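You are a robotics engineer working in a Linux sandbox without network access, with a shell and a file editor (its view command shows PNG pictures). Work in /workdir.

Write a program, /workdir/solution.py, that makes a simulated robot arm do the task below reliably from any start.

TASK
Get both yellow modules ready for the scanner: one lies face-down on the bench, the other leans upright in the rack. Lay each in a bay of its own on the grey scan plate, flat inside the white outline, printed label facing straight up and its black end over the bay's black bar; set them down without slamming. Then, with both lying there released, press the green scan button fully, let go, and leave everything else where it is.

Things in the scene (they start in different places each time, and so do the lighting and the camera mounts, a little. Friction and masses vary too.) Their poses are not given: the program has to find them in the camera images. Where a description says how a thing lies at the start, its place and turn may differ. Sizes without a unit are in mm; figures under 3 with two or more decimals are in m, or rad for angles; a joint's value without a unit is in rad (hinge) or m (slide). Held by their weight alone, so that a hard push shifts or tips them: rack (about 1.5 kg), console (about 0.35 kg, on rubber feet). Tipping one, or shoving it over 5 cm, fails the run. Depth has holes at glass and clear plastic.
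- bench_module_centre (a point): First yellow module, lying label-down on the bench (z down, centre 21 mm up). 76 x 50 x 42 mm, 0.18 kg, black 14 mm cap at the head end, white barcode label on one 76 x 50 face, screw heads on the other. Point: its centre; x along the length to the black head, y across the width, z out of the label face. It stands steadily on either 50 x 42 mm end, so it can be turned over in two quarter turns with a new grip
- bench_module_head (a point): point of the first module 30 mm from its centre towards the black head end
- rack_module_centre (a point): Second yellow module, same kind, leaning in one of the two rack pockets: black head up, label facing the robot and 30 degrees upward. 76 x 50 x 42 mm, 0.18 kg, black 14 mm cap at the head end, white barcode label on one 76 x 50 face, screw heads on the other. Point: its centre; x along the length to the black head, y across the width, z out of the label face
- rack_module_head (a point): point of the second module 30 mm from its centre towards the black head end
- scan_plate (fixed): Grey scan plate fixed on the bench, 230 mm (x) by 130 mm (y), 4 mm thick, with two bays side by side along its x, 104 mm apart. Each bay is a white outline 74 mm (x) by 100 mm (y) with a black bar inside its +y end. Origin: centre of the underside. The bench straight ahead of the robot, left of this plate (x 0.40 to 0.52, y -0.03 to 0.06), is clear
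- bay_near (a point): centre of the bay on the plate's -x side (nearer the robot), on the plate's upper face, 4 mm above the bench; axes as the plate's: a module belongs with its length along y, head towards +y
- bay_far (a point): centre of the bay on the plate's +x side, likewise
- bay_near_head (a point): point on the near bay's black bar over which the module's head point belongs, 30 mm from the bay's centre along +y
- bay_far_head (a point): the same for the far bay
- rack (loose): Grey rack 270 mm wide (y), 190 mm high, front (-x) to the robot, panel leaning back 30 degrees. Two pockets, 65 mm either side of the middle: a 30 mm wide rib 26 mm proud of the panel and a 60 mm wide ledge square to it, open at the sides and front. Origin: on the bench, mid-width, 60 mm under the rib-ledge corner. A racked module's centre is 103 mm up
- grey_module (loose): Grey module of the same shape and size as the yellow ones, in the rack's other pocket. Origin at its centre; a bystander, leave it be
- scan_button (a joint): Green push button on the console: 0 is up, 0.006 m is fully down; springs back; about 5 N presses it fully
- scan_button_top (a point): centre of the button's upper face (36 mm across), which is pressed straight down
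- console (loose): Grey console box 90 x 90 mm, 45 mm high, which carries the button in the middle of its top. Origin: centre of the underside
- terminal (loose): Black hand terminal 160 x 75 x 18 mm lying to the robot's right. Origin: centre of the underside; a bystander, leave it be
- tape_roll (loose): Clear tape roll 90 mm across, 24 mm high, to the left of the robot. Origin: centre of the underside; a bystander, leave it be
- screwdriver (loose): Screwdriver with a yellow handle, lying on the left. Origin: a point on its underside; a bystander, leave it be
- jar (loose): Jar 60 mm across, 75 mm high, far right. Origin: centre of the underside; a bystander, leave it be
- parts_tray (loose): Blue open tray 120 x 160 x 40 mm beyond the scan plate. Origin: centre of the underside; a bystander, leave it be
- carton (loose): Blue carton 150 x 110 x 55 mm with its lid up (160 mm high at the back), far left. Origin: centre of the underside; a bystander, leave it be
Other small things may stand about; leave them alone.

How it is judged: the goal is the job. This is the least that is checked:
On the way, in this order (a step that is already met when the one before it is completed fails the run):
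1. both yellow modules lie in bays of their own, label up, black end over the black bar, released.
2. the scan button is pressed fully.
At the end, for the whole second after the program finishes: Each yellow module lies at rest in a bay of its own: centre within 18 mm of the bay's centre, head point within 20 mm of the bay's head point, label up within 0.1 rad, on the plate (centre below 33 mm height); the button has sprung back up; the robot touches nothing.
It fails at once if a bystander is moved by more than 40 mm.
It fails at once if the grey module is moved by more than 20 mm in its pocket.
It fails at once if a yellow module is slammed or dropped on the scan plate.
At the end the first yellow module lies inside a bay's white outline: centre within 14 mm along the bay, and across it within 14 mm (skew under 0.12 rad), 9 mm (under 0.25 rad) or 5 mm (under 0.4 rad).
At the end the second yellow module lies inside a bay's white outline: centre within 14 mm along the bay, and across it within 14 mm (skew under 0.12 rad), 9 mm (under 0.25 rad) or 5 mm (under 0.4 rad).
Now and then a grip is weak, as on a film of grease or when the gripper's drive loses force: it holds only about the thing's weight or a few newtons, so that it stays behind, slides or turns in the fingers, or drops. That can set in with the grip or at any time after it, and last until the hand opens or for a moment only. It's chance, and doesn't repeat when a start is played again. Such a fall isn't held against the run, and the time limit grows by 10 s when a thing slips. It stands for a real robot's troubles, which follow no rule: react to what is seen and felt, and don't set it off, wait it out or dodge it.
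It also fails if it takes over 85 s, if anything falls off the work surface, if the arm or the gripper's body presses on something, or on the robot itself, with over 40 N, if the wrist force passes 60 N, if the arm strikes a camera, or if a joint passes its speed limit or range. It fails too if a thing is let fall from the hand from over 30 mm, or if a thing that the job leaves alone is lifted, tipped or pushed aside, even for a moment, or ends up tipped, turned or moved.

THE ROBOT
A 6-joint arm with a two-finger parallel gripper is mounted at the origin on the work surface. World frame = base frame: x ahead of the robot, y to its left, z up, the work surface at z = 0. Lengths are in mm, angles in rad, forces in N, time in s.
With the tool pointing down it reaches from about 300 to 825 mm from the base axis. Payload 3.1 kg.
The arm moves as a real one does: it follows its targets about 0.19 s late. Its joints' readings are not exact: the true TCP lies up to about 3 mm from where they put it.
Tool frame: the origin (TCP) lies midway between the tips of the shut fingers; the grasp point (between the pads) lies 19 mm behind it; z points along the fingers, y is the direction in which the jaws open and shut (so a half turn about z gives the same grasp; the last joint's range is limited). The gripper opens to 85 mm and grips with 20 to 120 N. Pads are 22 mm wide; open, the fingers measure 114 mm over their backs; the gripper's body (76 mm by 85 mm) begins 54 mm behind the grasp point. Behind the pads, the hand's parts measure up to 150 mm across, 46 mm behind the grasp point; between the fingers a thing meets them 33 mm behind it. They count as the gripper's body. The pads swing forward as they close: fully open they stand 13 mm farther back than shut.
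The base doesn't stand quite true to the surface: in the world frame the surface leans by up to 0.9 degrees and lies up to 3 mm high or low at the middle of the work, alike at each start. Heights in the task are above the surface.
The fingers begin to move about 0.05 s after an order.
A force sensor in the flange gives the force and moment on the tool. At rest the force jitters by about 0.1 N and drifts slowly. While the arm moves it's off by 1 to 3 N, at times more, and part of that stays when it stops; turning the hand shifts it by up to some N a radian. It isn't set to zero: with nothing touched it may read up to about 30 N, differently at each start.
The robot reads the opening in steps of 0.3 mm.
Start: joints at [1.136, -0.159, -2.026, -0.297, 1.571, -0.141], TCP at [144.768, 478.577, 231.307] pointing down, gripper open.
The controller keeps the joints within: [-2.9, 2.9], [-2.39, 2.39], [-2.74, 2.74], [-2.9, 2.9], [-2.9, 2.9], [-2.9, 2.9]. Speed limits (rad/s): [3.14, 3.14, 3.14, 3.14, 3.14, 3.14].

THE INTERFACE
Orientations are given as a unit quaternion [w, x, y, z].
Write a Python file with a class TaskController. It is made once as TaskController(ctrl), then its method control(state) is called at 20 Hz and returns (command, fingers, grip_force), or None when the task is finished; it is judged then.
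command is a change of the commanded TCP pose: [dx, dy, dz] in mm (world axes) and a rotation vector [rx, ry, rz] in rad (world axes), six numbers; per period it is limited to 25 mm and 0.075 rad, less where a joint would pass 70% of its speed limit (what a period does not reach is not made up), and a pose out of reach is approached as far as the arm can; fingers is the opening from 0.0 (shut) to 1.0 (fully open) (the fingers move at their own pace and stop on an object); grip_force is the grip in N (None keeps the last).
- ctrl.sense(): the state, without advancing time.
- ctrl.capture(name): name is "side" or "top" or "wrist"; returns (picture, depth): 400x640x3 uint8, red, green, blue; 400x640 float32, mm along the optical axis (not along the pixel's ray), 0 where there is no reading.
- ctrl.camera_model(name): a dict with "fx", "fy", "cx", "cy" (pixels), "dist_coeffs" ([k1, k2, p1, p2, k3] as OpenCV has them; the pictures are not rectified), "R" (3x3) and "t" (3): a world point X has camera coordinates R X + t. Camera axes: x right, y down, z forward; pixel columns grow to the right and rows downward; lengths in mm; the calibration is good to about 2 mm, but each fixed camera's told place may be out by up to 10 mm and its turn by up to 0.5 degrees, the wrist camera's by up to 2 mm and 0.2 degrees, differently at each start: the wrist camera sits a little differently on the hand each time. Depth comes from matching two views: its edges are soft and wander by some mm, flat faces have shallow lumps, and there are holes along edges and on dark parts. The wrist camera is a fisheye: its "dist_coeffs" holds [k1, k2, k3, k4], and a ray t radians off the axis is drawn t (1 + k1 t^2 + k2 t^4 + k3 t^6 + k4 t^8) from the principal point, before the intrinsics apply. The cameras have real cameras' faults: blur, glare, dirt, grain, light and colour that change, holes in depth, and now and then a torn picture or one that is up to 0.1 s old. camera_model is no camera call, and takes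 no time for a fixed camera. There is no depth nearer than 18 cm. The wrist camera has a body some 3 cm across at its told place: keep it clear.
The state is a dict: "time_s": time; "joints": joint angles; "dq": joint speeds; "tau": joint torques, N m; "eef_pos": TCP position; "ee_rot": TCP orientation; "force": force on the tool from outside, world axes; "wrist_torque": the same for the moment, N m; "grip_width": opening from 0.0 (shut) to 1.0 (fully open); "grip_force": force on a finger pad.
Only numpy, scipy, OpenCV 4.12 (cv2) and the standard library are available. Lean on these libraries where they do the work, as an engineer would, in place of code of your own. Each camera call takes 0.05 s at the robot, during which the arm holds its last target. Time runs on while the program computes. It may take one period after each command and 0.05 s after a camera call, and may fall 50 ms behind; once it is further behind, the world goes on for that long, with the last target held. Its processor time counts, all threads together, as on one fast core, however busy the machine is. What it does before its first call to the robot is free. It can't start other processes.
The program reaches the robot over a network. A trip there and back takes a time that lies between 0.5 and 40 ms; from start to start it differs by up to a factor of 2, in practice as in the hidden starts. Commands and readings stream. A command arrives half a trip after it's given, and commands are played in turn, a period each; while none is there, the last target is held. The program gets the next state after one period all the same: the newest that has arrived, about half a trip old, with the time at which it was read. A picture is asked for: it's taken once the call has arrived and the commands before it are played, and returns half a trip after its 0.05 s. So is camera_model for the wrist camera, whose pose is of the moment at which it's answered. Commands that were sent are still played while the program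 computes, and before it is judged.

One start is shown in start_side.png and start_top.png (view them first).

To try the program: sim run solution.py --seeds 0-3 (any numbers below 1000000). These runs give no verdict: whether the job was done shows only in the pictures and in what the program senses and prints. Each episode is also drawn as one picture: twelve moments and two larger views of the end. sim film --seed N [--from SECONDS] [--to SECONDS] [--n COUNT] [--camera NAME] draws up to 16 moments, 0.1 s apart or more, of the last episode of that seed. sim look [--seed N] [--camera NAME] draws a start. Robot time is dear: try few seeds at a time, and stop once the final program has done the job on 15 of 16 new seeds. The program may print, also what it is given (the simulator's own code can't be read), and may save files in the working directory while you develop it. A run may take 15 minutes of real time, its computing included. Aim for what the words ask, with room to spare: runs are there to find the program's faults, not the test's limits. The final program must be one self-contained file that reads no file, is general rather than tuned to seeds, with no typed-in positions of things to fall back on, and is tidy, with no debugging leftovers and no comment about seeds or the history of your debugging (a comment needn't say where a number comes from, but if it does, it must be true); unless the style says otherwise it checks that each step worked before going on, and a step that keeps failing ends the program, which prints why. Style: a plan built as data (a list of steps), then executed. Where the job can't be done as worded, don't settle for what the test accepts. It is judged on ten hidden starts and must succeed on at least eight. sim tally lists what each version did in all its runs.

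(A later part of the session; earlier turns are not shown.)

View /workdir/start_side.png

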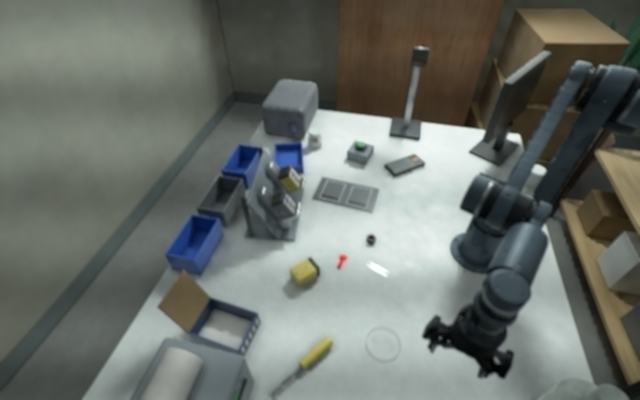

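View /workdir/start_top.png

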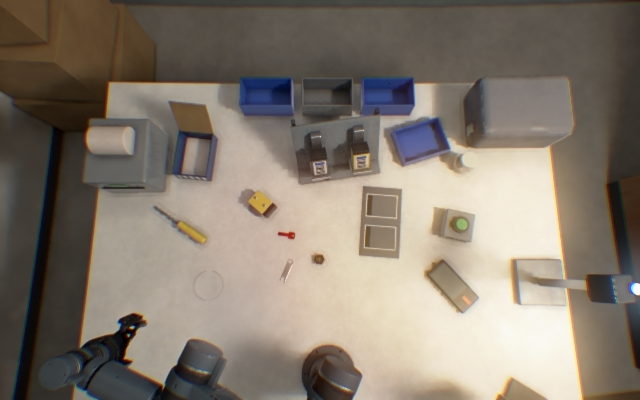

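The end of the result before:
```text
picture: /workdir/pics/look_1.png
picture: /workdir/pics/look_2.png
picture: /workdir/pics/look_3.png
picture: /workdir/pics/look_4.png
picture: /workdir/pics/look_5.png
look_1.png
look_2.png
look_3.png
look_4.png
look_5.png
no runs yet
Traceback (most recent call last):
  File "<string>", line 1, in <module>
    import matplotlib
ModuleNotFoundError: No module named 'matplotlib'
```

```bash
cd /workdir; python3 -c "
import cv2,numpy as np
im=[cv2.imread(f'pics/look_{i}.png') for i in range(1,6)]
print([i.shape for i in im])
cv2.imwrite('m.png',np.vstack([np.hstack(im[:2]),np.hstack(im[2:4])]))"
```

View /workdir/m.png

View /workdir/pics/look_5.png

```text
[(400, 640, 3), (400, 640, 3), (400, 640, 3), (400, 640, 3), (400, 640, 3)]
```

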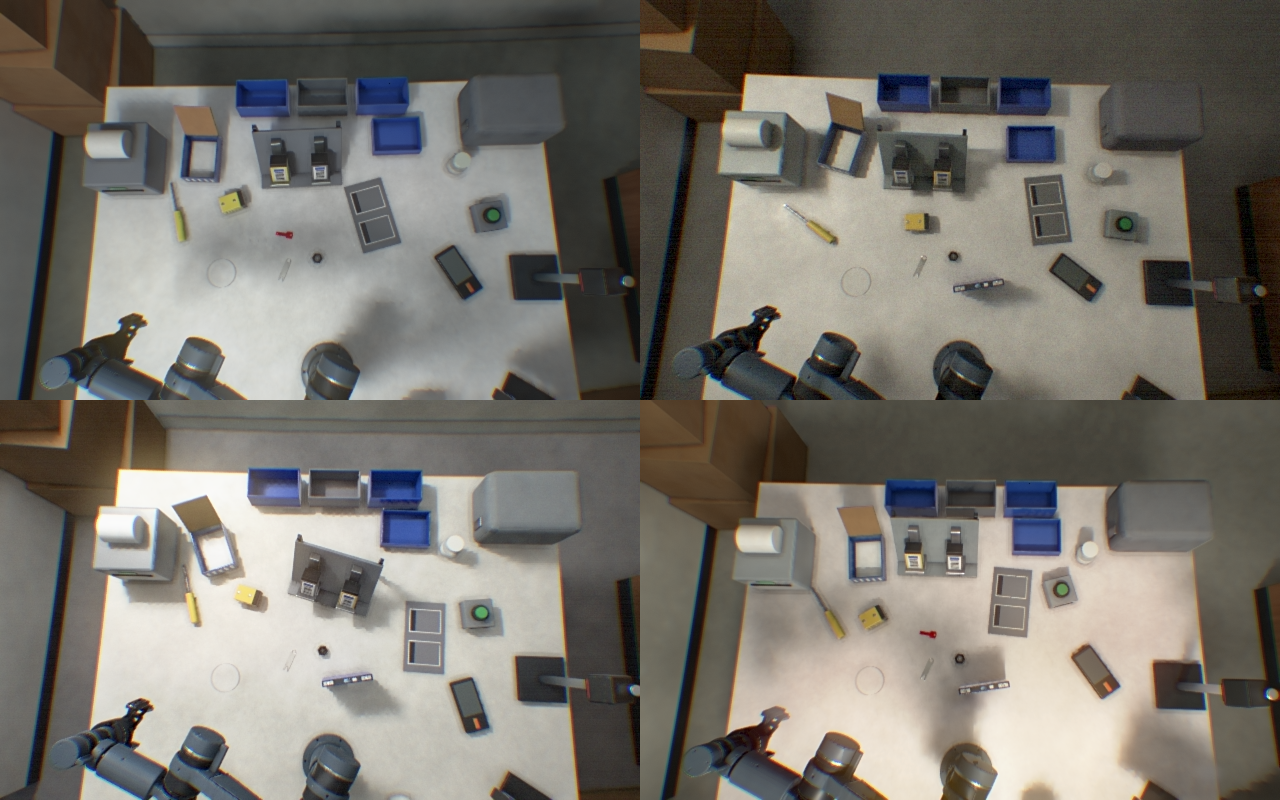

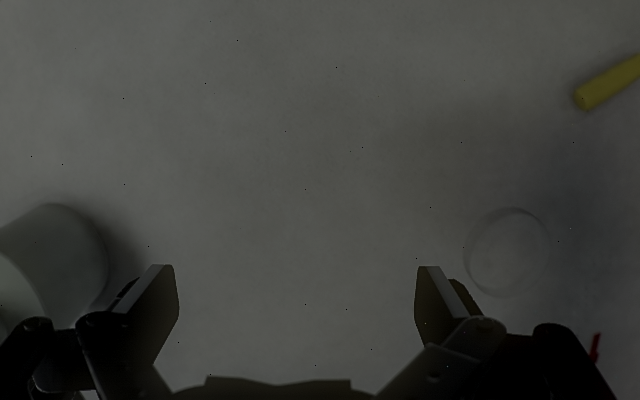

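```bash
mkdir -p /workdir/dev /workdir/data; cd /workdir; cat > dev/explore.py <<'EOF'
import numpy as np, pickle, time
from scipy.spatial.transform import Rotation as Rot
def rot(s):
    w,x,y,z=s['ee_rot']; return Rot.from_quat([x,y,z,w])
class TaskController:
    def __init__(s,ctrl):
        s.c=ctrl; s.log=[]; s.pics=[]; s.g=s.run(); s.f=1.0
    def control(s,st):
        s.st=st
        try: cmd=next(s.g)
        except StopIteration:
            pickle.dump((s.log,s.pics),open(f'/workdir/data/ex_{int(time.time()*1000)%10**8}.pkl','wb')); return None
        s.log.append((dict(st),np.array(cmd),s.p.copy(),s.R.as_matrix(),s.f))
        return cmd,s.f,40
    def snap(s,n):
        im,d=s.c.capture(n); m=s.c.camera_model(n); s.pics.append((n,im,d,m,s.c.sense()))
    def move(s,p,R,T):
        p0,R0=s.p.copy(),s.R; rv=(R*R0.inv()).as_rotvec(); n=int(T*20)
        for i in range(1,n+1):
            u=i/n; u=u*u*(3-2*u)
            pn=p0+(np.array(p)-p0)*u; Rn=Rot.from_rotvec(rv*u)*R0
            c=np.r_[pn-s.p,(Rn*s.R.inv()).as_rotvec()]; s.p,s.R=pn,Rn
            yield c
        for i in range(10): yield np.zeros(6)
        print(np.round(s.st['time_s'],2),np.round(s.st['joints'],2),np.round(np.array(s.st['eef_pos'])-s.p,2),np.round((rot(s.st)*s.R.inv()).as_rotvec(),4),np.round(s.st['force'],1))
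    def run(s):
        s.p=np.array(s.st['eef_pos'],float); s.R=rot(s.st); print(s.st); print(s.R.as_matrix())
        for n in('top','side','wrist'): s.snap(n); print(s.pics[-1][3])
        R0=s.R; az=np.arctan2(s.p[1],s.p[0])
        D=Rot.from_rotvec([0,0,-az])*R0
        rz=lambda a:Rot.from_rotvec([0,0,a]); ry=lambda a:Rot.from_rotvec([0,a,0]); rx=lambda a:Rot.from_rotvec([a,0,0])
        yield from s.move([400,230,230],rz(.4)*D,2); s.snap('wrist')
        yield from s.move([420,200,150],rz(.4)*D,1); s.snap('wrist')
        yield from s.move([420,0,260],D,1.5); s.snap('wrist')
        yield from s.move([470,0,230],ry(-.5)*D,1.2); s.snap('wrist')
        yield from s.move([400,-200,220],D,1.5); s.snap('wrist')
        s.f=0
        yield from s.move([420,-330,220],rz(-.5)*D,1.2); s.snap('wrist')
        s.f=.6
        yield from s.move([460,0,260],rx(.78)*rz(1.57)*D,2.5); s.snap('wrist'); s.snap('side'); s.snap('top')
        yield from s.move([460,0,260],rx(-.78)*rz(1.57)*D,2.0); s.snap('wrist'); s.snap('side'); s.snap('top')
        yield from s.move([460,150,300],ry(.6)*rz(-.5)*D,3); s.snap('side')
EOF
sim run dev/explore.py --seeds 2; ls data
```

```text
seed 2: ran (23.54 s)
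  peaks (forces smoothed over 0.04 s; joint_speed as a share of its limit): {'wrist_N': 2.02, 'joint_speed': 0.39}
  printed:
    {'time_s': 0.0, 'joints': array([ 1.1388408 , -0.15848615, -2.03291414, -0.28942287,  1.57412119,
           -0.14099689]), 'dq': array([ 2.60091039e-05, -1.49102933e-03,  7.91110508e-04,  6.57691546e-04,
            1.39521176e-03, -1.21564987e-03]), 'tau': array([-1.68726776e-01, -2.36269328e+01,  1.82272297e+01, -4.43567444e+00,
           -9.12665602e-03, -4.38850635e-03]), 'eef_pos': array([141.02960035, 475.67206602, 226.06346211]), 'ee_rot': array([ 0.00193953,  0.80212992,  0.59710498, -0.00703372]), 'force': array([ -0.29014615,  -2.48921152, -10.24872263]), 'wrist_torque': array([ 0.079115  ,  0.14411796, -0.03654558]), 'grip_force': 0.0, 'grip_width': 1.0014754098360654}
    [[ 0.28683235  0.95793882 -0.00896771]
     [ 0.95788425 -0.28692377 -0.01151125]
     [-0.01360012 -0.00528823 -0.99989353]]
    {'fx': 377.7, 'fy': 377.7, 'cx': 326.7, 'cy': 198.5, 'dist_coeffs': array([0.0532, 0.    , 0.    , 0.    , 0.    ]), 'R': array([[ 0.01400542, -0.99965393,  0.02226809],
           [-0.98607488, -0.01749912, -0.16537869],
           [ 0.16571113, -0.0196418 , -0.98597871]]), 't': array([ -21.39992869,  532.69959703, 1181.82328856])}
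    {'fx': 354.90000000000003, 'fy': 354.90000000000003, 'cx': 319.5, 'cy': 199.5, 'dist_coeffs': array([-0.05,  0.06,  0.  ,  0.  ,  0.  ]), 'R': array([[-0.96923262, -0.24601171,  0.00814708],
           [-0.18064056,  0.68842152, -0.70245626],
           [ 0.16720384, -0.68231521, -0.71168029]]), 't': array([ 517.39050504,  172.05709055, 1153.74548809])}
    {'fx': 419.3, 'fy': 419.0, 'cx': 319.5, 'cy': 199.5, 'dist_coeffs': array([-0.012,  0.   ,  0.   ,  0.   ]), 'R': array([[ 0.95772505, -0.28757562, -0.00793691],
           [-0.273749  , -0.91946652,  0.28221056],
           [-0.0884546 , -0.2681074 , -0.95931966]]), 't': array([ -3.78763208, 439.65095579, 510.54970327])}
    2.79 [ 0.37 -0.27 -2.11 -0.26  1.57 -0.02] [4.03 1.76 5.04] [-0.0016 -0.0149 -0.0043] [ -1.3  -3.4 -10.5]
    4.42 [ 0.3  -0.15 -2.25 -0.53  1.57 -0.1 ] [3.74 3.41 5.6 ] [ 0.0016 -0.0148 -0.0026] [-1.1 -3.4 -9.6]
    6.56 [-0.16 -0.44 -2.13 -0.12  1.57 -0.15] [3.46 1.08 4.75] [-0.0076 -0.0124 -0.0059] [ -2.1  -3.8 -10.6]
    8.39 [-0.19 -0.35 -2.55 -1.12  1.66 -0.16] [4.12 3.31 6.82] [-0.0054 -0.0155 -0.0028] [ -2.1  -3.5 -10.5]
    10.53 [-0.61 -0.32 -2.17 -0.28  1.57 -0.61] [3.57 2.99 4.94] [-0.0048 -0.0139 -0.0037] [ -2.1  -3.5 -10.5]
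    12.37 [-0.79 -0.04 -1.94 -0.33  1.57 -0.28] [2.34 1.44 5.25] [-0.013  -0.0074 -0.0052] [ -2.8  -2.8 -10.5]
    15.5 [-0.47 -0.17 -1.88  0.28  2.25 -2.19] [3.77 4.44 5.26] [ 0.0129 -0.0022 -0.0027] [  0.1  -2.3 -10.4]
    18.32 [ 0.2  -0.18 -2.02 -0.08  0.81 -1.29] [3.6  3.01 5.07] [ 0.0159 -0.0059  0.0013] [ 0.3 -1.4 -9.9]
    22.13 [ 0.14  0.26 -1.17  0.74  1.64  0.62] [3.81 2.26 5.21] [-0.0133 -0.0093  0.006 ] [-1.9 -3.7 -9.8]
seed 2 drawn, picture: /workdir/pics/film_1_2.png
1 run
ex_21749746.pkl
```

```bash
cd /workdir; cat > dev/a1.py <<'EOF'
import pickle,glob,numpy as np,cv2
from scipy.spatial.transform import Rotation as Rot
np.set_printoptions(suppress=True,precision=4,linewidth=160)
log,pics=pickle.load(open(glob.glob('data/ex_*')[0],'rb'))
def rot(s):
    w,x,y,z=s['ee_rot']; return Rot.from_quat([x,y,z,w])
for l in log[:60:2]: print(round(l[0]['time_s'],3),l[0]['eef_pos'],l[2],l[0]['joints'])
for n,im,d,m,s in pics:
    c=-m['R'].T@m['t']
    if n=='wrist':
        R=rot(s).as_matrix(); print(R.T@(c-s['eef_pos']),(R.T@m['R'].T).ravel(),s['grip_width'])
    else: print(n,c)
W=[p for p in pics if p[0]=='wrist']
cv2.imwrite('m.png',np.vstack([np.hstack([w[1][...,::-1] for w in W[i:i+2]]) for i in(1,3,5,7)]))
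cv2.imwrite('m2.png',np.vstack([np.hstack([cv2.applyColorMap(np.clip((w[2]-150)/500*255,0,255).astype('u1'),cv2.COLORMAP_TURBO) for w in W[i:i+2]]) for i in(1,3,5,7)]))
EOF
python3 dev/a1.py
```

View /workdir/m.png

View /workdir/m2.png

View /workdir/pics/film_1_2.png

```text
0.0 [141.0296 475.6721 226.0635] [141.5071 475.2191 226.0707] [ 1.1388 -0.1585 -2.0329 -0.2894  1.5741 -0.141 ]
0.392 [141.0322 475.6701 226.1184] [145.1812 471.7336 226.1266] [ 1.1388 -0.1586 -2.0329 -0.2894  1.5741 -0.141 ]
0.492 [141.0388 475.6487 226.4399] [152.1572 465.1158 226.2326] [ 1.1388 -0.1593 -2.033  -0.2894  1.5741 -0.141 ]
0.592 [142.8478 475.1307 228.5818] [162.0467 455.7342 226.3829] [ 1.1349 -0.1637 -2.033  -0.2894  1.5744 -0.141 ]
0.692 [149.5794 471.5088 231.022 ] [174.4611 443.9573 226.5716] [ 1.1198 -0.1737 -2.0375 -0.2895  1.5733 -0.1365]
0.792 [158.7883 464.3459 231.605 ] [189.012  430.1536 226.7928] [ 1.0968 -0.1882 -2.0493 -0.2894  1.5724 -0.1307]
0.892 [170.5615 454.9754 232.5987] [205.3109 414.6917 227.0406] [ 1.0664 -0.207  -2.0641 -0.2894  1.5719 -0.1237]
0.992 [183.9957 443.0575 233.2709] [222.9695 397.9399 227.309 ] [ 1.0296 -0.2288 -2.0803 -0.2856  1.5719 -0.1162]
1.092 [199.0961 428.9541 233.5238] [241.5991 380.2669 227.5922] [ 0.9865 -0.2517 -2.0971 -0.2796  1.5719 -0.1085]
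1.192 [215.7807 413.3611 233.8683] [260.8115 362.0411 227.8842] [ 0.9378 -0.2743 -2.113  -0.2732  1.5719 -0.1009]
1.292 [233.6746 396.5809 234.2058] [280.2181 343.631  228.1792] [ 0.8845 -0.295  -2.1272 -0.2668  1.5718 -0.0938]
1.392 [252.3933 378.9767 234.5325] [299.4305 325.4052 228.4713] [ 0.8277 -0.3124 -2.1386 -0.261   1.5718 -0.0871]
1.492 [271.5484 360.908  234.8475] [318.0601 307.7322 228.7545] [ 0.769  -0.3254 -2.1468 -0.2563  1.5718 -0.0808]
1.592 [290.7482 342.7313 235.1433] [335.7187 290.9804 229.0229] [ 0.7097 -0.3334 -2.1514 -0.253   1.5718 -0.0747]
1.692 [309.613  324.8132 235.4239] [352.0176 275.5184 229.2706] [ 0.6515 -0.3361 -2.1525 -0.2514  1.5718 -0.0686]
1.792 [327.1268 307.0626 235.319 ] [366.5685 261.7147 229.4918] [ 0.5959 -0.336  -2.1525 -0.2511  1.5718 -0.0622]
1.892 [342.5016 289.8216 234.0016] [378.9829 249.9378 229.6805] [ 0.5444 -0.3331 -2.1525 -0.2511  1.5718 -0.0555]
1.992 [356.9113 274.415  232.789 ] [388.8724 240.5562 229.8309] [ 0.4982 -0.3242 -2.1476 -0.2511  1.5718 -0.0485]
2.092 [369.9922 261.064  232.5852] [395.8484 233.9384 229.9369] [ 0.4581 -0.3136 -2.1394 -0.2511  1.5718 -0.0416]
2.192 [381.3365 249.7876 232.5626] [399.5225 230.453  229.9927] [ 0.4246 -0.3026 -2.1312 -0.2531  1.5718 -0.0352]
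2.292 [391.5314 240.9324 233.5637] [400. 230. 230.] [ 0.3976 -0.2914 -2.1215 -0.2563  1.5718 -0.0297]
2.392 [399.502  233.5972 234.3537] [400. 230. 230.] [ 0.3765 -0.2825 -2.1135 -0.2587  1.571  -0.0259]
2.492 [402.7337 231.01   234.6229] [400. 230. 230.] [ 0.371  -0.2773 -2.1092 -0.2599  1.5665 -0.0239]
2.592 [403.6698 231.0054 234.8178] [400. 230. 230.] [ 0.3702 -0.275  -2.1071 -0.2604  1.5665 -0.0231]
2.692 [403.9145 231.4766 234.9473] [400. 230. 230.] [ 0.3703 -0.2739 -2.1061 -0.2607  1.5679 -0.0228]
2.792 [404.0273 231.7624 235.0396] [400.145  229.7825 229.42  ] [ 0.3703 -0.2734 -2.1056 -0.2609  1.5689 -0.0227]
3.025 [404.1066 232.0823 235.1606] [401.215  228.1775 225.14  ] [ 0.3703 -0.2731 -2.1051 -0.2611  1.5701 -0.0226]
3.125 [404.465  232.2843 235.2705] [403.125  225.3125 217.5   ] [ 0.3703 -0.2725 -2.1051 -0.2629  1.5703 -0.0226]
3.225 [406.285  233.0282 235.782 ] [405.635  221.5475 207.46  ] [ 0.3702 -0.2699 -2.1053 -0.2715  1.5705 -0.0226]
3.325 [406.9554 232.696  230.6386] [408.505  217.2425 195.98  ] [ 0.369  -0.2641 -2.1165 -0.2893  1.5706 -0.0283]
top [ 329.7401   11.1424 1253.8263]
side [339.6416 796.0544 937.7453]
[  67.8343    7.7236 -140.5296] [-0.0006 -0.9631 -0.2692  1.      0.0001 -0.0027  0.0027 -0.2692  0.9631] 1.0014754098360654
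[  67.8302    7.7296 -140.5267] [-0.0006 -0.9631 -0.2693  1.      0.0001 -0.0027  0.0026 -0.2693  0.9631] 1.0014754098360654
[  67.8354    7.7234 -140.5329] [-0.0006 -0.9631 -0.2692  1.      0.0001 -0.0027  0.0027 -0.2692  0.9631] 1.0014754098360654
[  67.8348    7.7242 -140.5306] [-0.0007 -0.9631 -0.2692  1.      0.0001 -0.0027  0.0027 -0.2692  0.9631] 1.0014754098360654
[  67.8531    7.7043 -140.5623] [-0.0006 -0.9631 -0.2692  1.      0.0002 -0.0027  0.0027 -0.2692  0.9631] 1.0014754098360654
[  67.8344    7.7234 -140.5319] [-0.0006 -0.9631 -0.2692  1.      0.0001 -0.0027  0.0027 -0.2692  0.9631] 1.0014754098360654
[  67.8302    7.7324 -140.532 ] [-0.0006 -0.9631 -0.2693  1.      0.0001 -0.0027  0.0026 -0.2693  0.9631] 0.0
[  67.8359    7.7246 -140.5333] [-0.0006 -0.9631 -0.2692  1.      0.0001 -0.0027  0.0027 -0.2692  0.9631] 0.6001873536299765
side [339.6416 796.0544 937.7453]
top [ 329.7401   11.1424 1253.8263]
[  67.8283    7.7241 -140.5339] [-0.0007 -0.9631 -0.2692  1.      0.0001 -0.0028  0.0027 -0.2692  0.9631] 0.6001873536299765
side [339.6416 796.0544 937.7453]
top [ 329.7401   11.1424 1253.8263]
side [339.6416 796.0544 937.7453]
```

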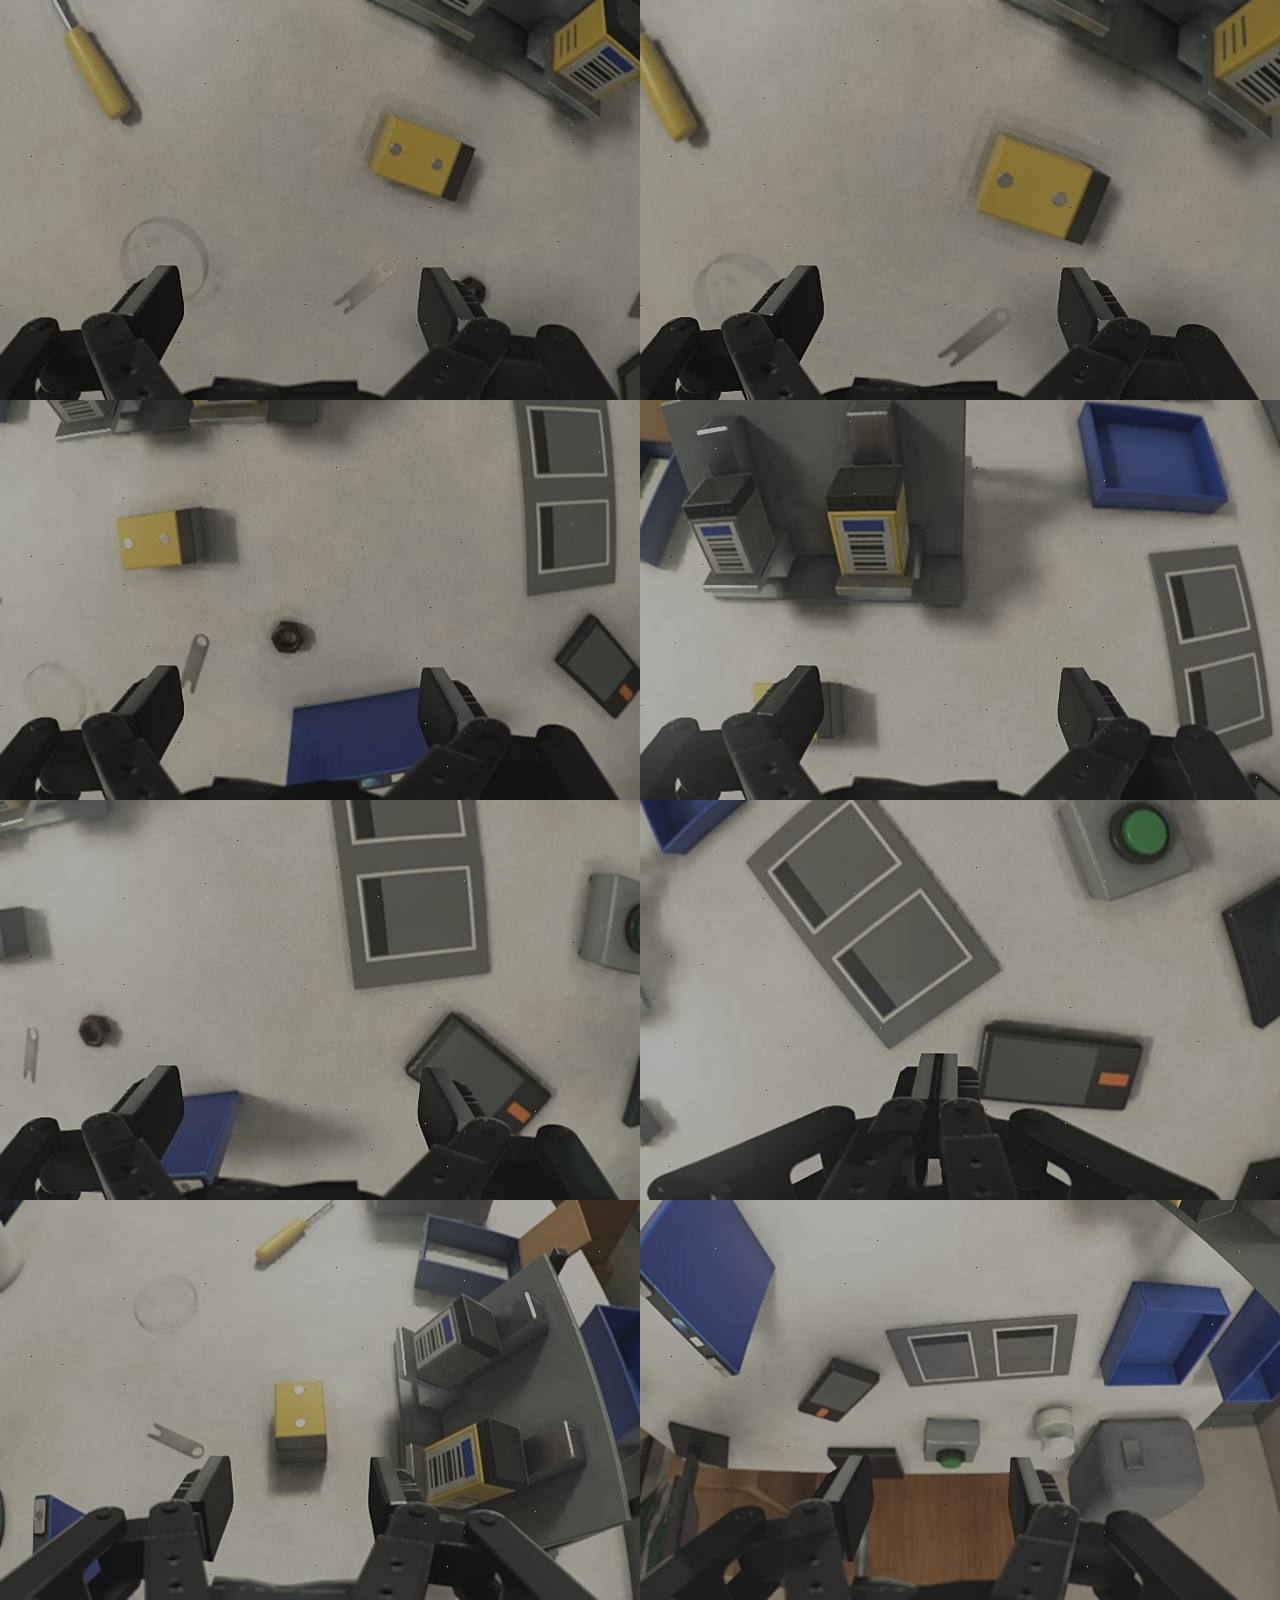

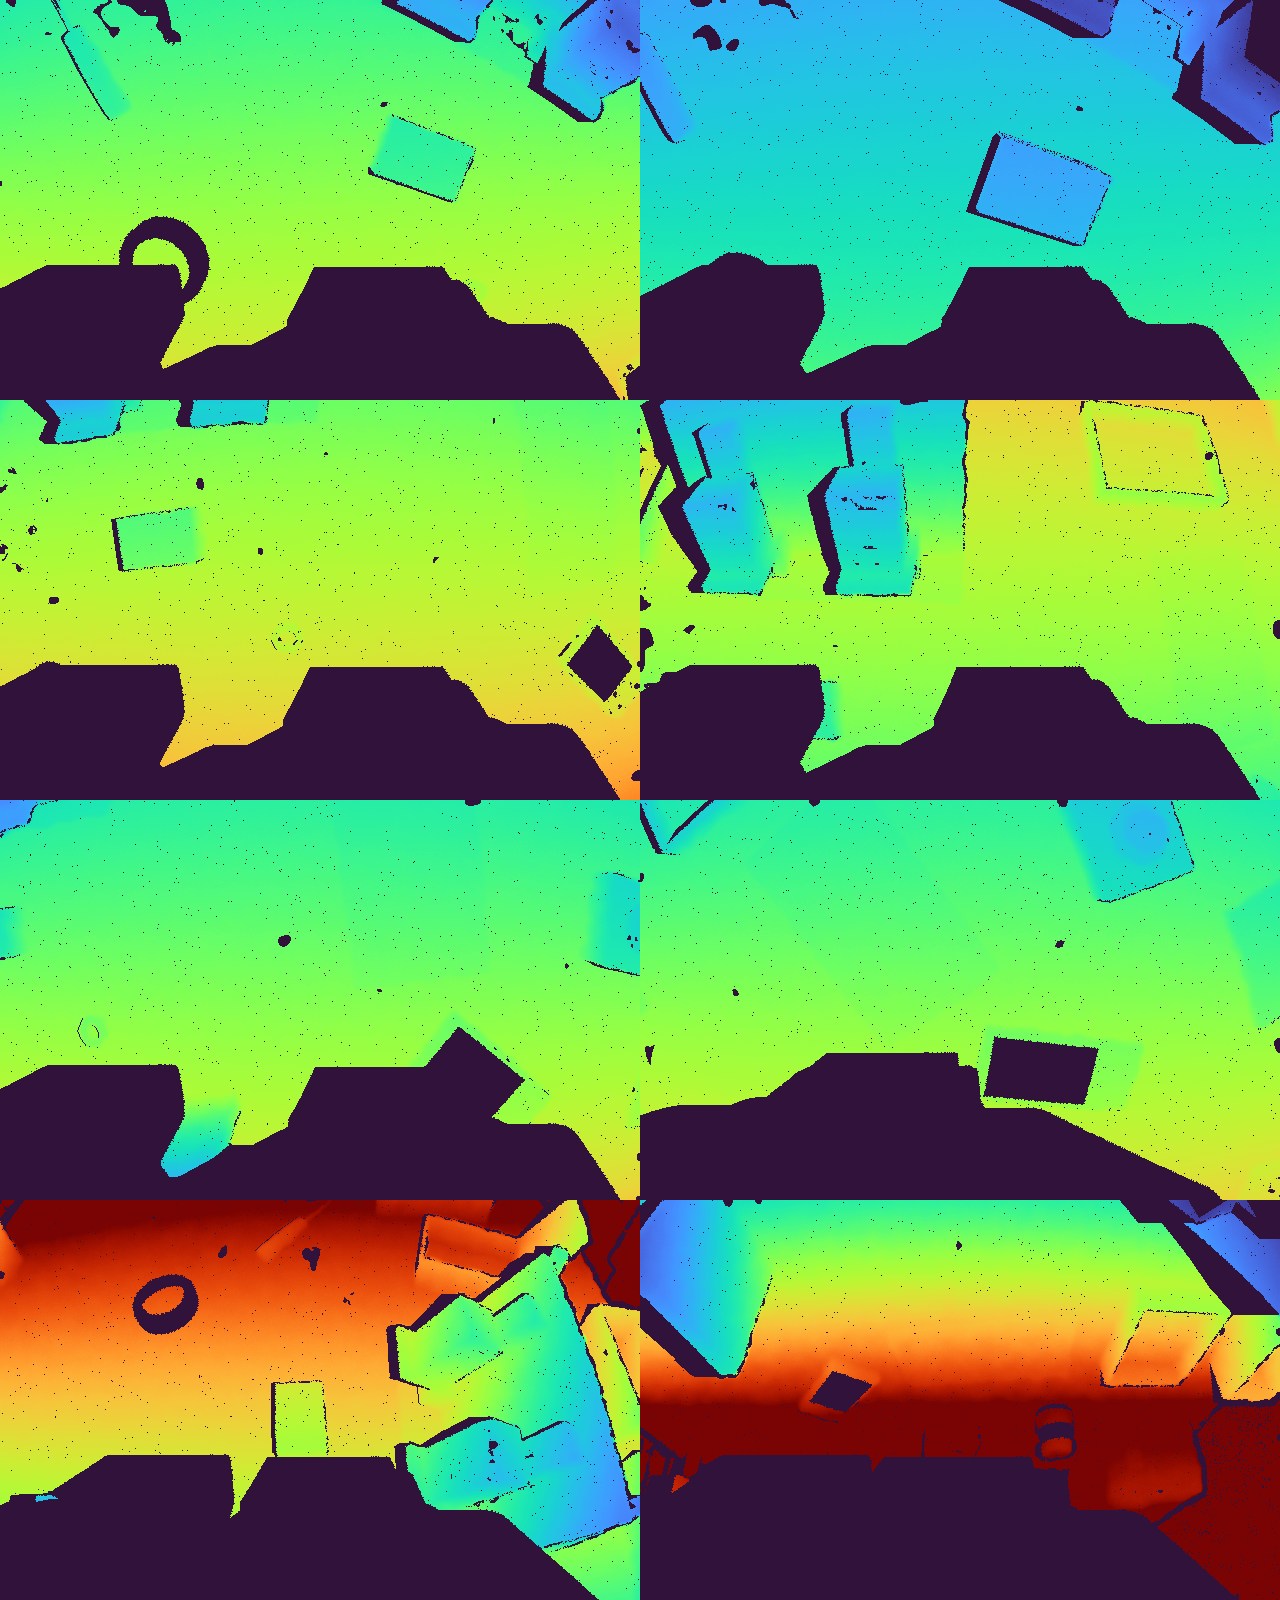

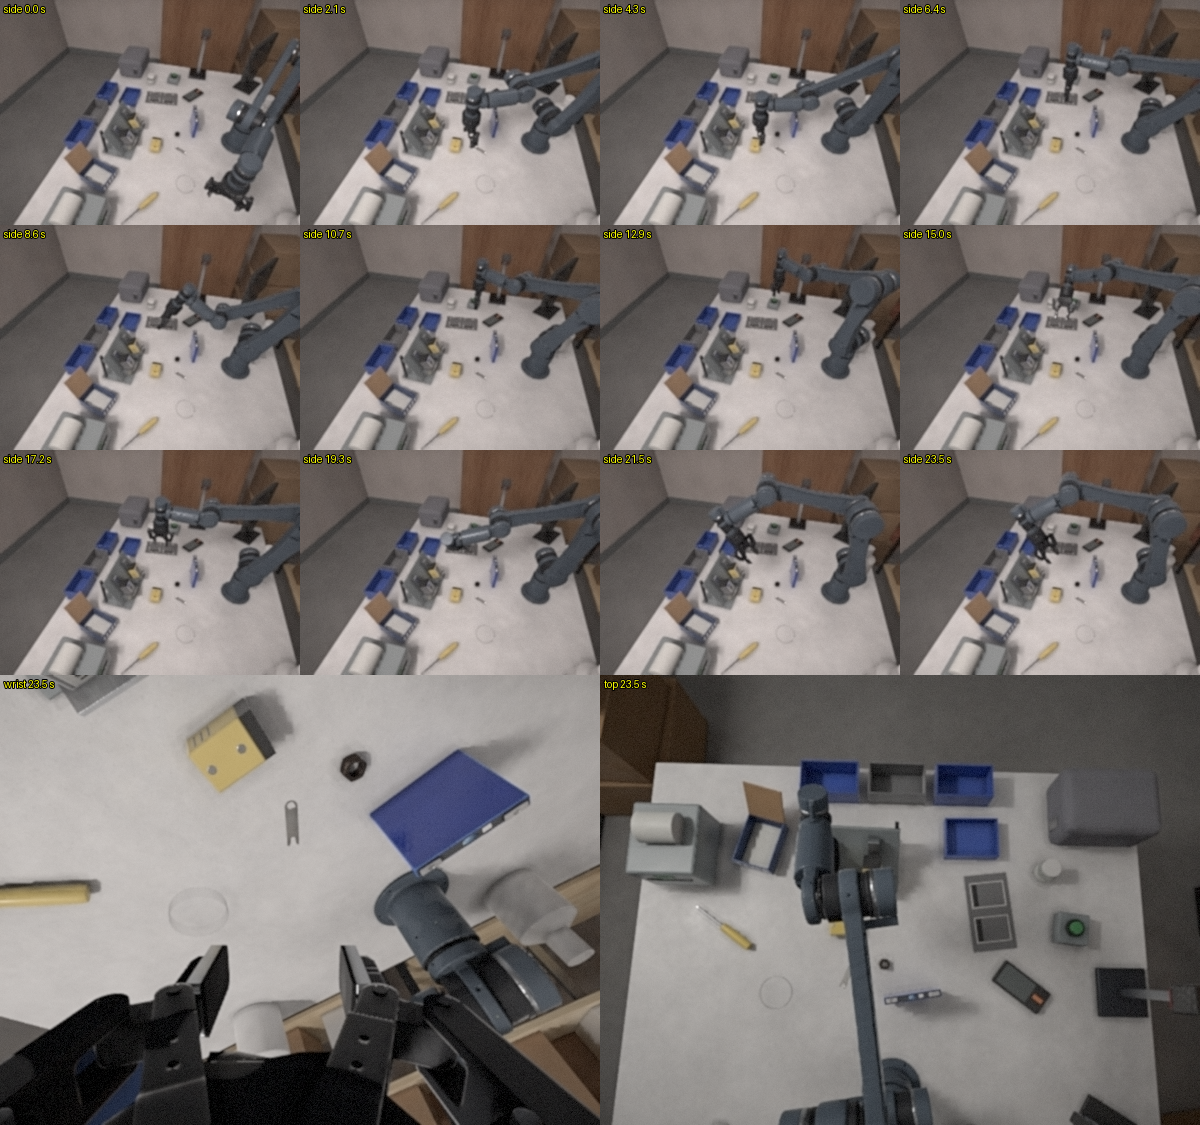

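```bash
cd /workdir; cat > dev/a2.py <<'EOF'
import pickle,glob,numpy as np,cv2
from scipy.spatial.transform import Rotation as Rot
from scipy.optimize import least_squares
np.set_printoptions(suppress=True,precision=4,linewidth=160)
log,pics=pickle.load(open(glob.glob('data/ex_*')[0],'rb'))
def rot(s):
    w,x,y,z=s['ee_rot']; return Rot.from_quat([x,y,z,w])
Q=np.array([l[0]['joints'] for l in log]); P=np.array([l[0]['eef_pos'] for l in log]); R=Rot.concatenate([rot(l[0]) for l in log])
# orientation: product of exponentials
def fr(x,Q):
    ax=x[:18].reshape(6,3); r=Rot.identity(len(Q)); out=[]
    for i in range(6):
        out.append(r); r=r*Rot.from_rotvec(Q[:,i:i+1]*ax[i])
    return out,r
best=None
rng=np.random.default_rng(0)
for k in range(30):
    x0=np.r_[0,0,1,0,1,0,0,-1,0,0,1,0,rng.normal(size=9)]
    s=least_squares(lambda x:(fr(x,Q[::8])[1]*Rot.from_rotvec(x[18:])*R[::8].inv()).as_rotvec().ravel(),x0)
    if best is None or s.cost<best.cost: best=s
    if best.cost<1e-6: break
print(best.cost,best.x[:18].reshape(6,3),Rot.from_rotvec(best.x[18:]).as_matrix())
o,r=fr(best.x,Q)
A=np.concatenate([a.as_matrix() for a in o+[r]],2).reshape(-1,21)
x=np.linalg.lstsq(A,P.ravel(),rcond=1e-5)[0]; print(x.reshape(7,3),abs(A@x-P.ravel()).max())
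EOF
python3 dev/a2.py
```

```text
4.489808886170952e-23 [[ 0.  0.  1.]
 [-0.  1.  0.]
 [ 0. -1. -0.]
 [-0.  1.  0.]
 [ 0. -0.  1.]
 [-0. -1.  0.]] [[-0. -1.  0.]
 [-0. -0. -1.]
 [ 1. -0. -0.]]
[[   0.        0.      117.115 ]
 [  -0.       17.5725  117.115 ]
 [   0.       17.5725  338.05  ]
 [   0.       17.5725  356.35  ]
 [   0.       17.5725  103.825 ]
 [  -0.     -116.255   103.825 ]
 [  -0.     -116.255     0.    ]] 5.185540885577211e-11
```

```bash
cd /workdir; cat > dev/lib.py <<'EOF'
import pickle,glob,numpy as np,cv2
from scipy.spatial.transform import Rotation as Rot
np.set_printoptions(suppress=True,precision=3,linewidth=160)
def rot(s):
    w,x,y,z=s['ee_rot']; return Rot.from_quat([x,y,z,w])
def cloud(n,d,m):
    K=np.array([[m['fx'],0,m['cx']],[0,m['fy'],m['cy']],[0,0,1.]])
    uv=np.stack(np.meshgrid(np.arange(640.),np.arange(400.)),-1).reshape(-1,1,2)
    r=(cv2.fisheye.undistortPoints(uv,K,np.array(m['dist_coeffs'])) if n=='wrist' else cv2.undistortPoints(uv,K,np.array(m['dist_coeffs']))).reshape(400,640,2)
    X=np.dstack([r*d[...,None],d]); return (X-m['t'])@m['R']
def frames(q):
    ax=np.array([[0,0,1],[0,1,0],[0,-1,0],[0,1,0],[0,0,1],[0,-1,0.]])
    off=np.array([[0,0,234.23],[0,0,338.05],[0,0,356.35],[0,70.29,0],[0,0,207.65],[0,-232.51,0]])
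    R=np.eye(3);p=np.zeros(3);out=[]
    for i in range(6):
        R=R@Rot.from_rotvec(ax[i]*q[i]).as_matrix(); out.append((p.copy(),R)); p=p+R@off[i]
    return out,p
def plot(P,C,ax,lim,scale=1.5,order=None):
    (a0,a1),(b0,b1)=lim
    im=np.full((int((b1-b0)*scale),int((a1-a0)*scale),3),255,'u1')
    for g in range(-1000,1500,50):
        c=(200,200,200) if g else (0,0,255)
        cv2.line(im,(int((g-a0)*scale),0),(int((g-a0)*scale),9999),c); cv2.line(im,(0,int((b1-g)*scale)),(9999,int((b1-g)*scale)),c)
        if g%100==0:
            cv2.putText(im,str(g),(int((g-a0)*scale),12),0,.4,(0,0,0)); cv2.putText(im,str(g),(0,int((b1-g)*scale)),0,.4,(0,0,0))
    u=((P[:,ax[0]]-a0)*scale).astype(int); v=((b1-P[:,ax[1]])*scale).astype(int)
    k=(u>=0)&(v>=0)&(u<im.shape[1]-1)&(v<im.shape[0]-1)
    for du in(0,1):
        for dv in(0,1): im[v[k]+dv,u[k]+du]=C[k][:,::-1]
    return im
EOF
cat > dev/a3.py <<'EOF'
import sys; sys.path.insert(0,'dev')
from lib import *
log,pics=pickle.load(open(glob.glob('data/ex_*')[0],'rb'))
rows=[]
for link,lim in((2,(-100,480)),(3,(-120,330)),(4,(-120,330))):
    PP=[];CC=[]
    for i,(n,im,d,m,s) in enumerate(pics):
        if n=='wrist': continue
        X=cloud(n,d,m); k=(d>0)&(X[...,2]>210); f,p=frames(s['joints']); o,R=f[link]
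        L=(X[k]-o)@R; kk=(abs(L[:,0])<150)&(abs(L[:,1])<330)
        PP.append(L[kk]); CC.append(np.tile(cv2.applyColorMap(np.uint8([[i*17]]),cv2.COLORMAP_JET)[0],(kk.sum(),1)))
    P=np.vstack(PP);C=np.vstack(CC)
    rows.append(np.hstack([plot(P,C,(2,0),((-120,480),(-260,200)),1.2),plot(P,C,(2,1),((-120,480),(-260,200)),1.2)]))
cv2.imwrite('m.png',np.vstack(rows))
PP=[];CC=[]
for n,im,d,m,s in pics:
    if n=='wrist' or s['time_s']<1:
        X=cloud(n,d,m); k=d>0; PP.append(X[k]);CC.append(im[k])
        g=k&(abs(X[...,2])<12)&(X[...,0]>200)&(X[...,0]<700)&(abs(X[...,1])<500)
        for it in range(4):
            A=np.c_[X[g][:,:2]-[450,0],np.ones(g.sum())]; c=np.linalg.lstsq(A,X[g][:,2],rcond=None)[0]
            r=X[...,2]-(X[...,0]-450)*c[0]-X[...,1]*c[1]-c[2]; sd=r[g].std(); g&=abs(r)<2.5*sd
        print(n,c*[1000,1000,1],sd)
P=np.vstack(PP);C=np.vstack(CC)
o=np.argsort(P[:,2]); k=(abs(P[:,1]+20)<130)
cv2.imwrite('m2.png',np.vstack([plot(P[o],C[o],(1,0),((-700,700),(-100,950)),1),plot(P[k],C[k],(0,2),((100,800),(-20,260)),2)]))
EOF
python3 dev/a3.py
```

View /workdir/m.png

View /workdir/m2.png

```text
top [-3.756  2.968  6.725] 2.867208844663223
side [-0.586  6.362 -2.627] 2.9124739129711443
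wrist [-9.959  9.81  -4.322] 0.7628703260488984
wrist [-5.714  8.19  -2.501] 0.7880725284240483
wrist [-5.278  7.04  -2.536] 0.7000293056555963
wrist [-2.28   4.012 -1.286] 1.1278944738344645
wrist [-9.907  0.205 -1.881] 1.5121456021385615
wrist [-1.913  0.174 -1.652] 1.4772410170459056
wrist [ 0.103 -0.971 -2.037] 1.91957172607166
wrist [-4.489  1.763 -2.852] 0.914695547572738
wrist [-5.479  2.39  -0.301] 1.5684663554849363
```

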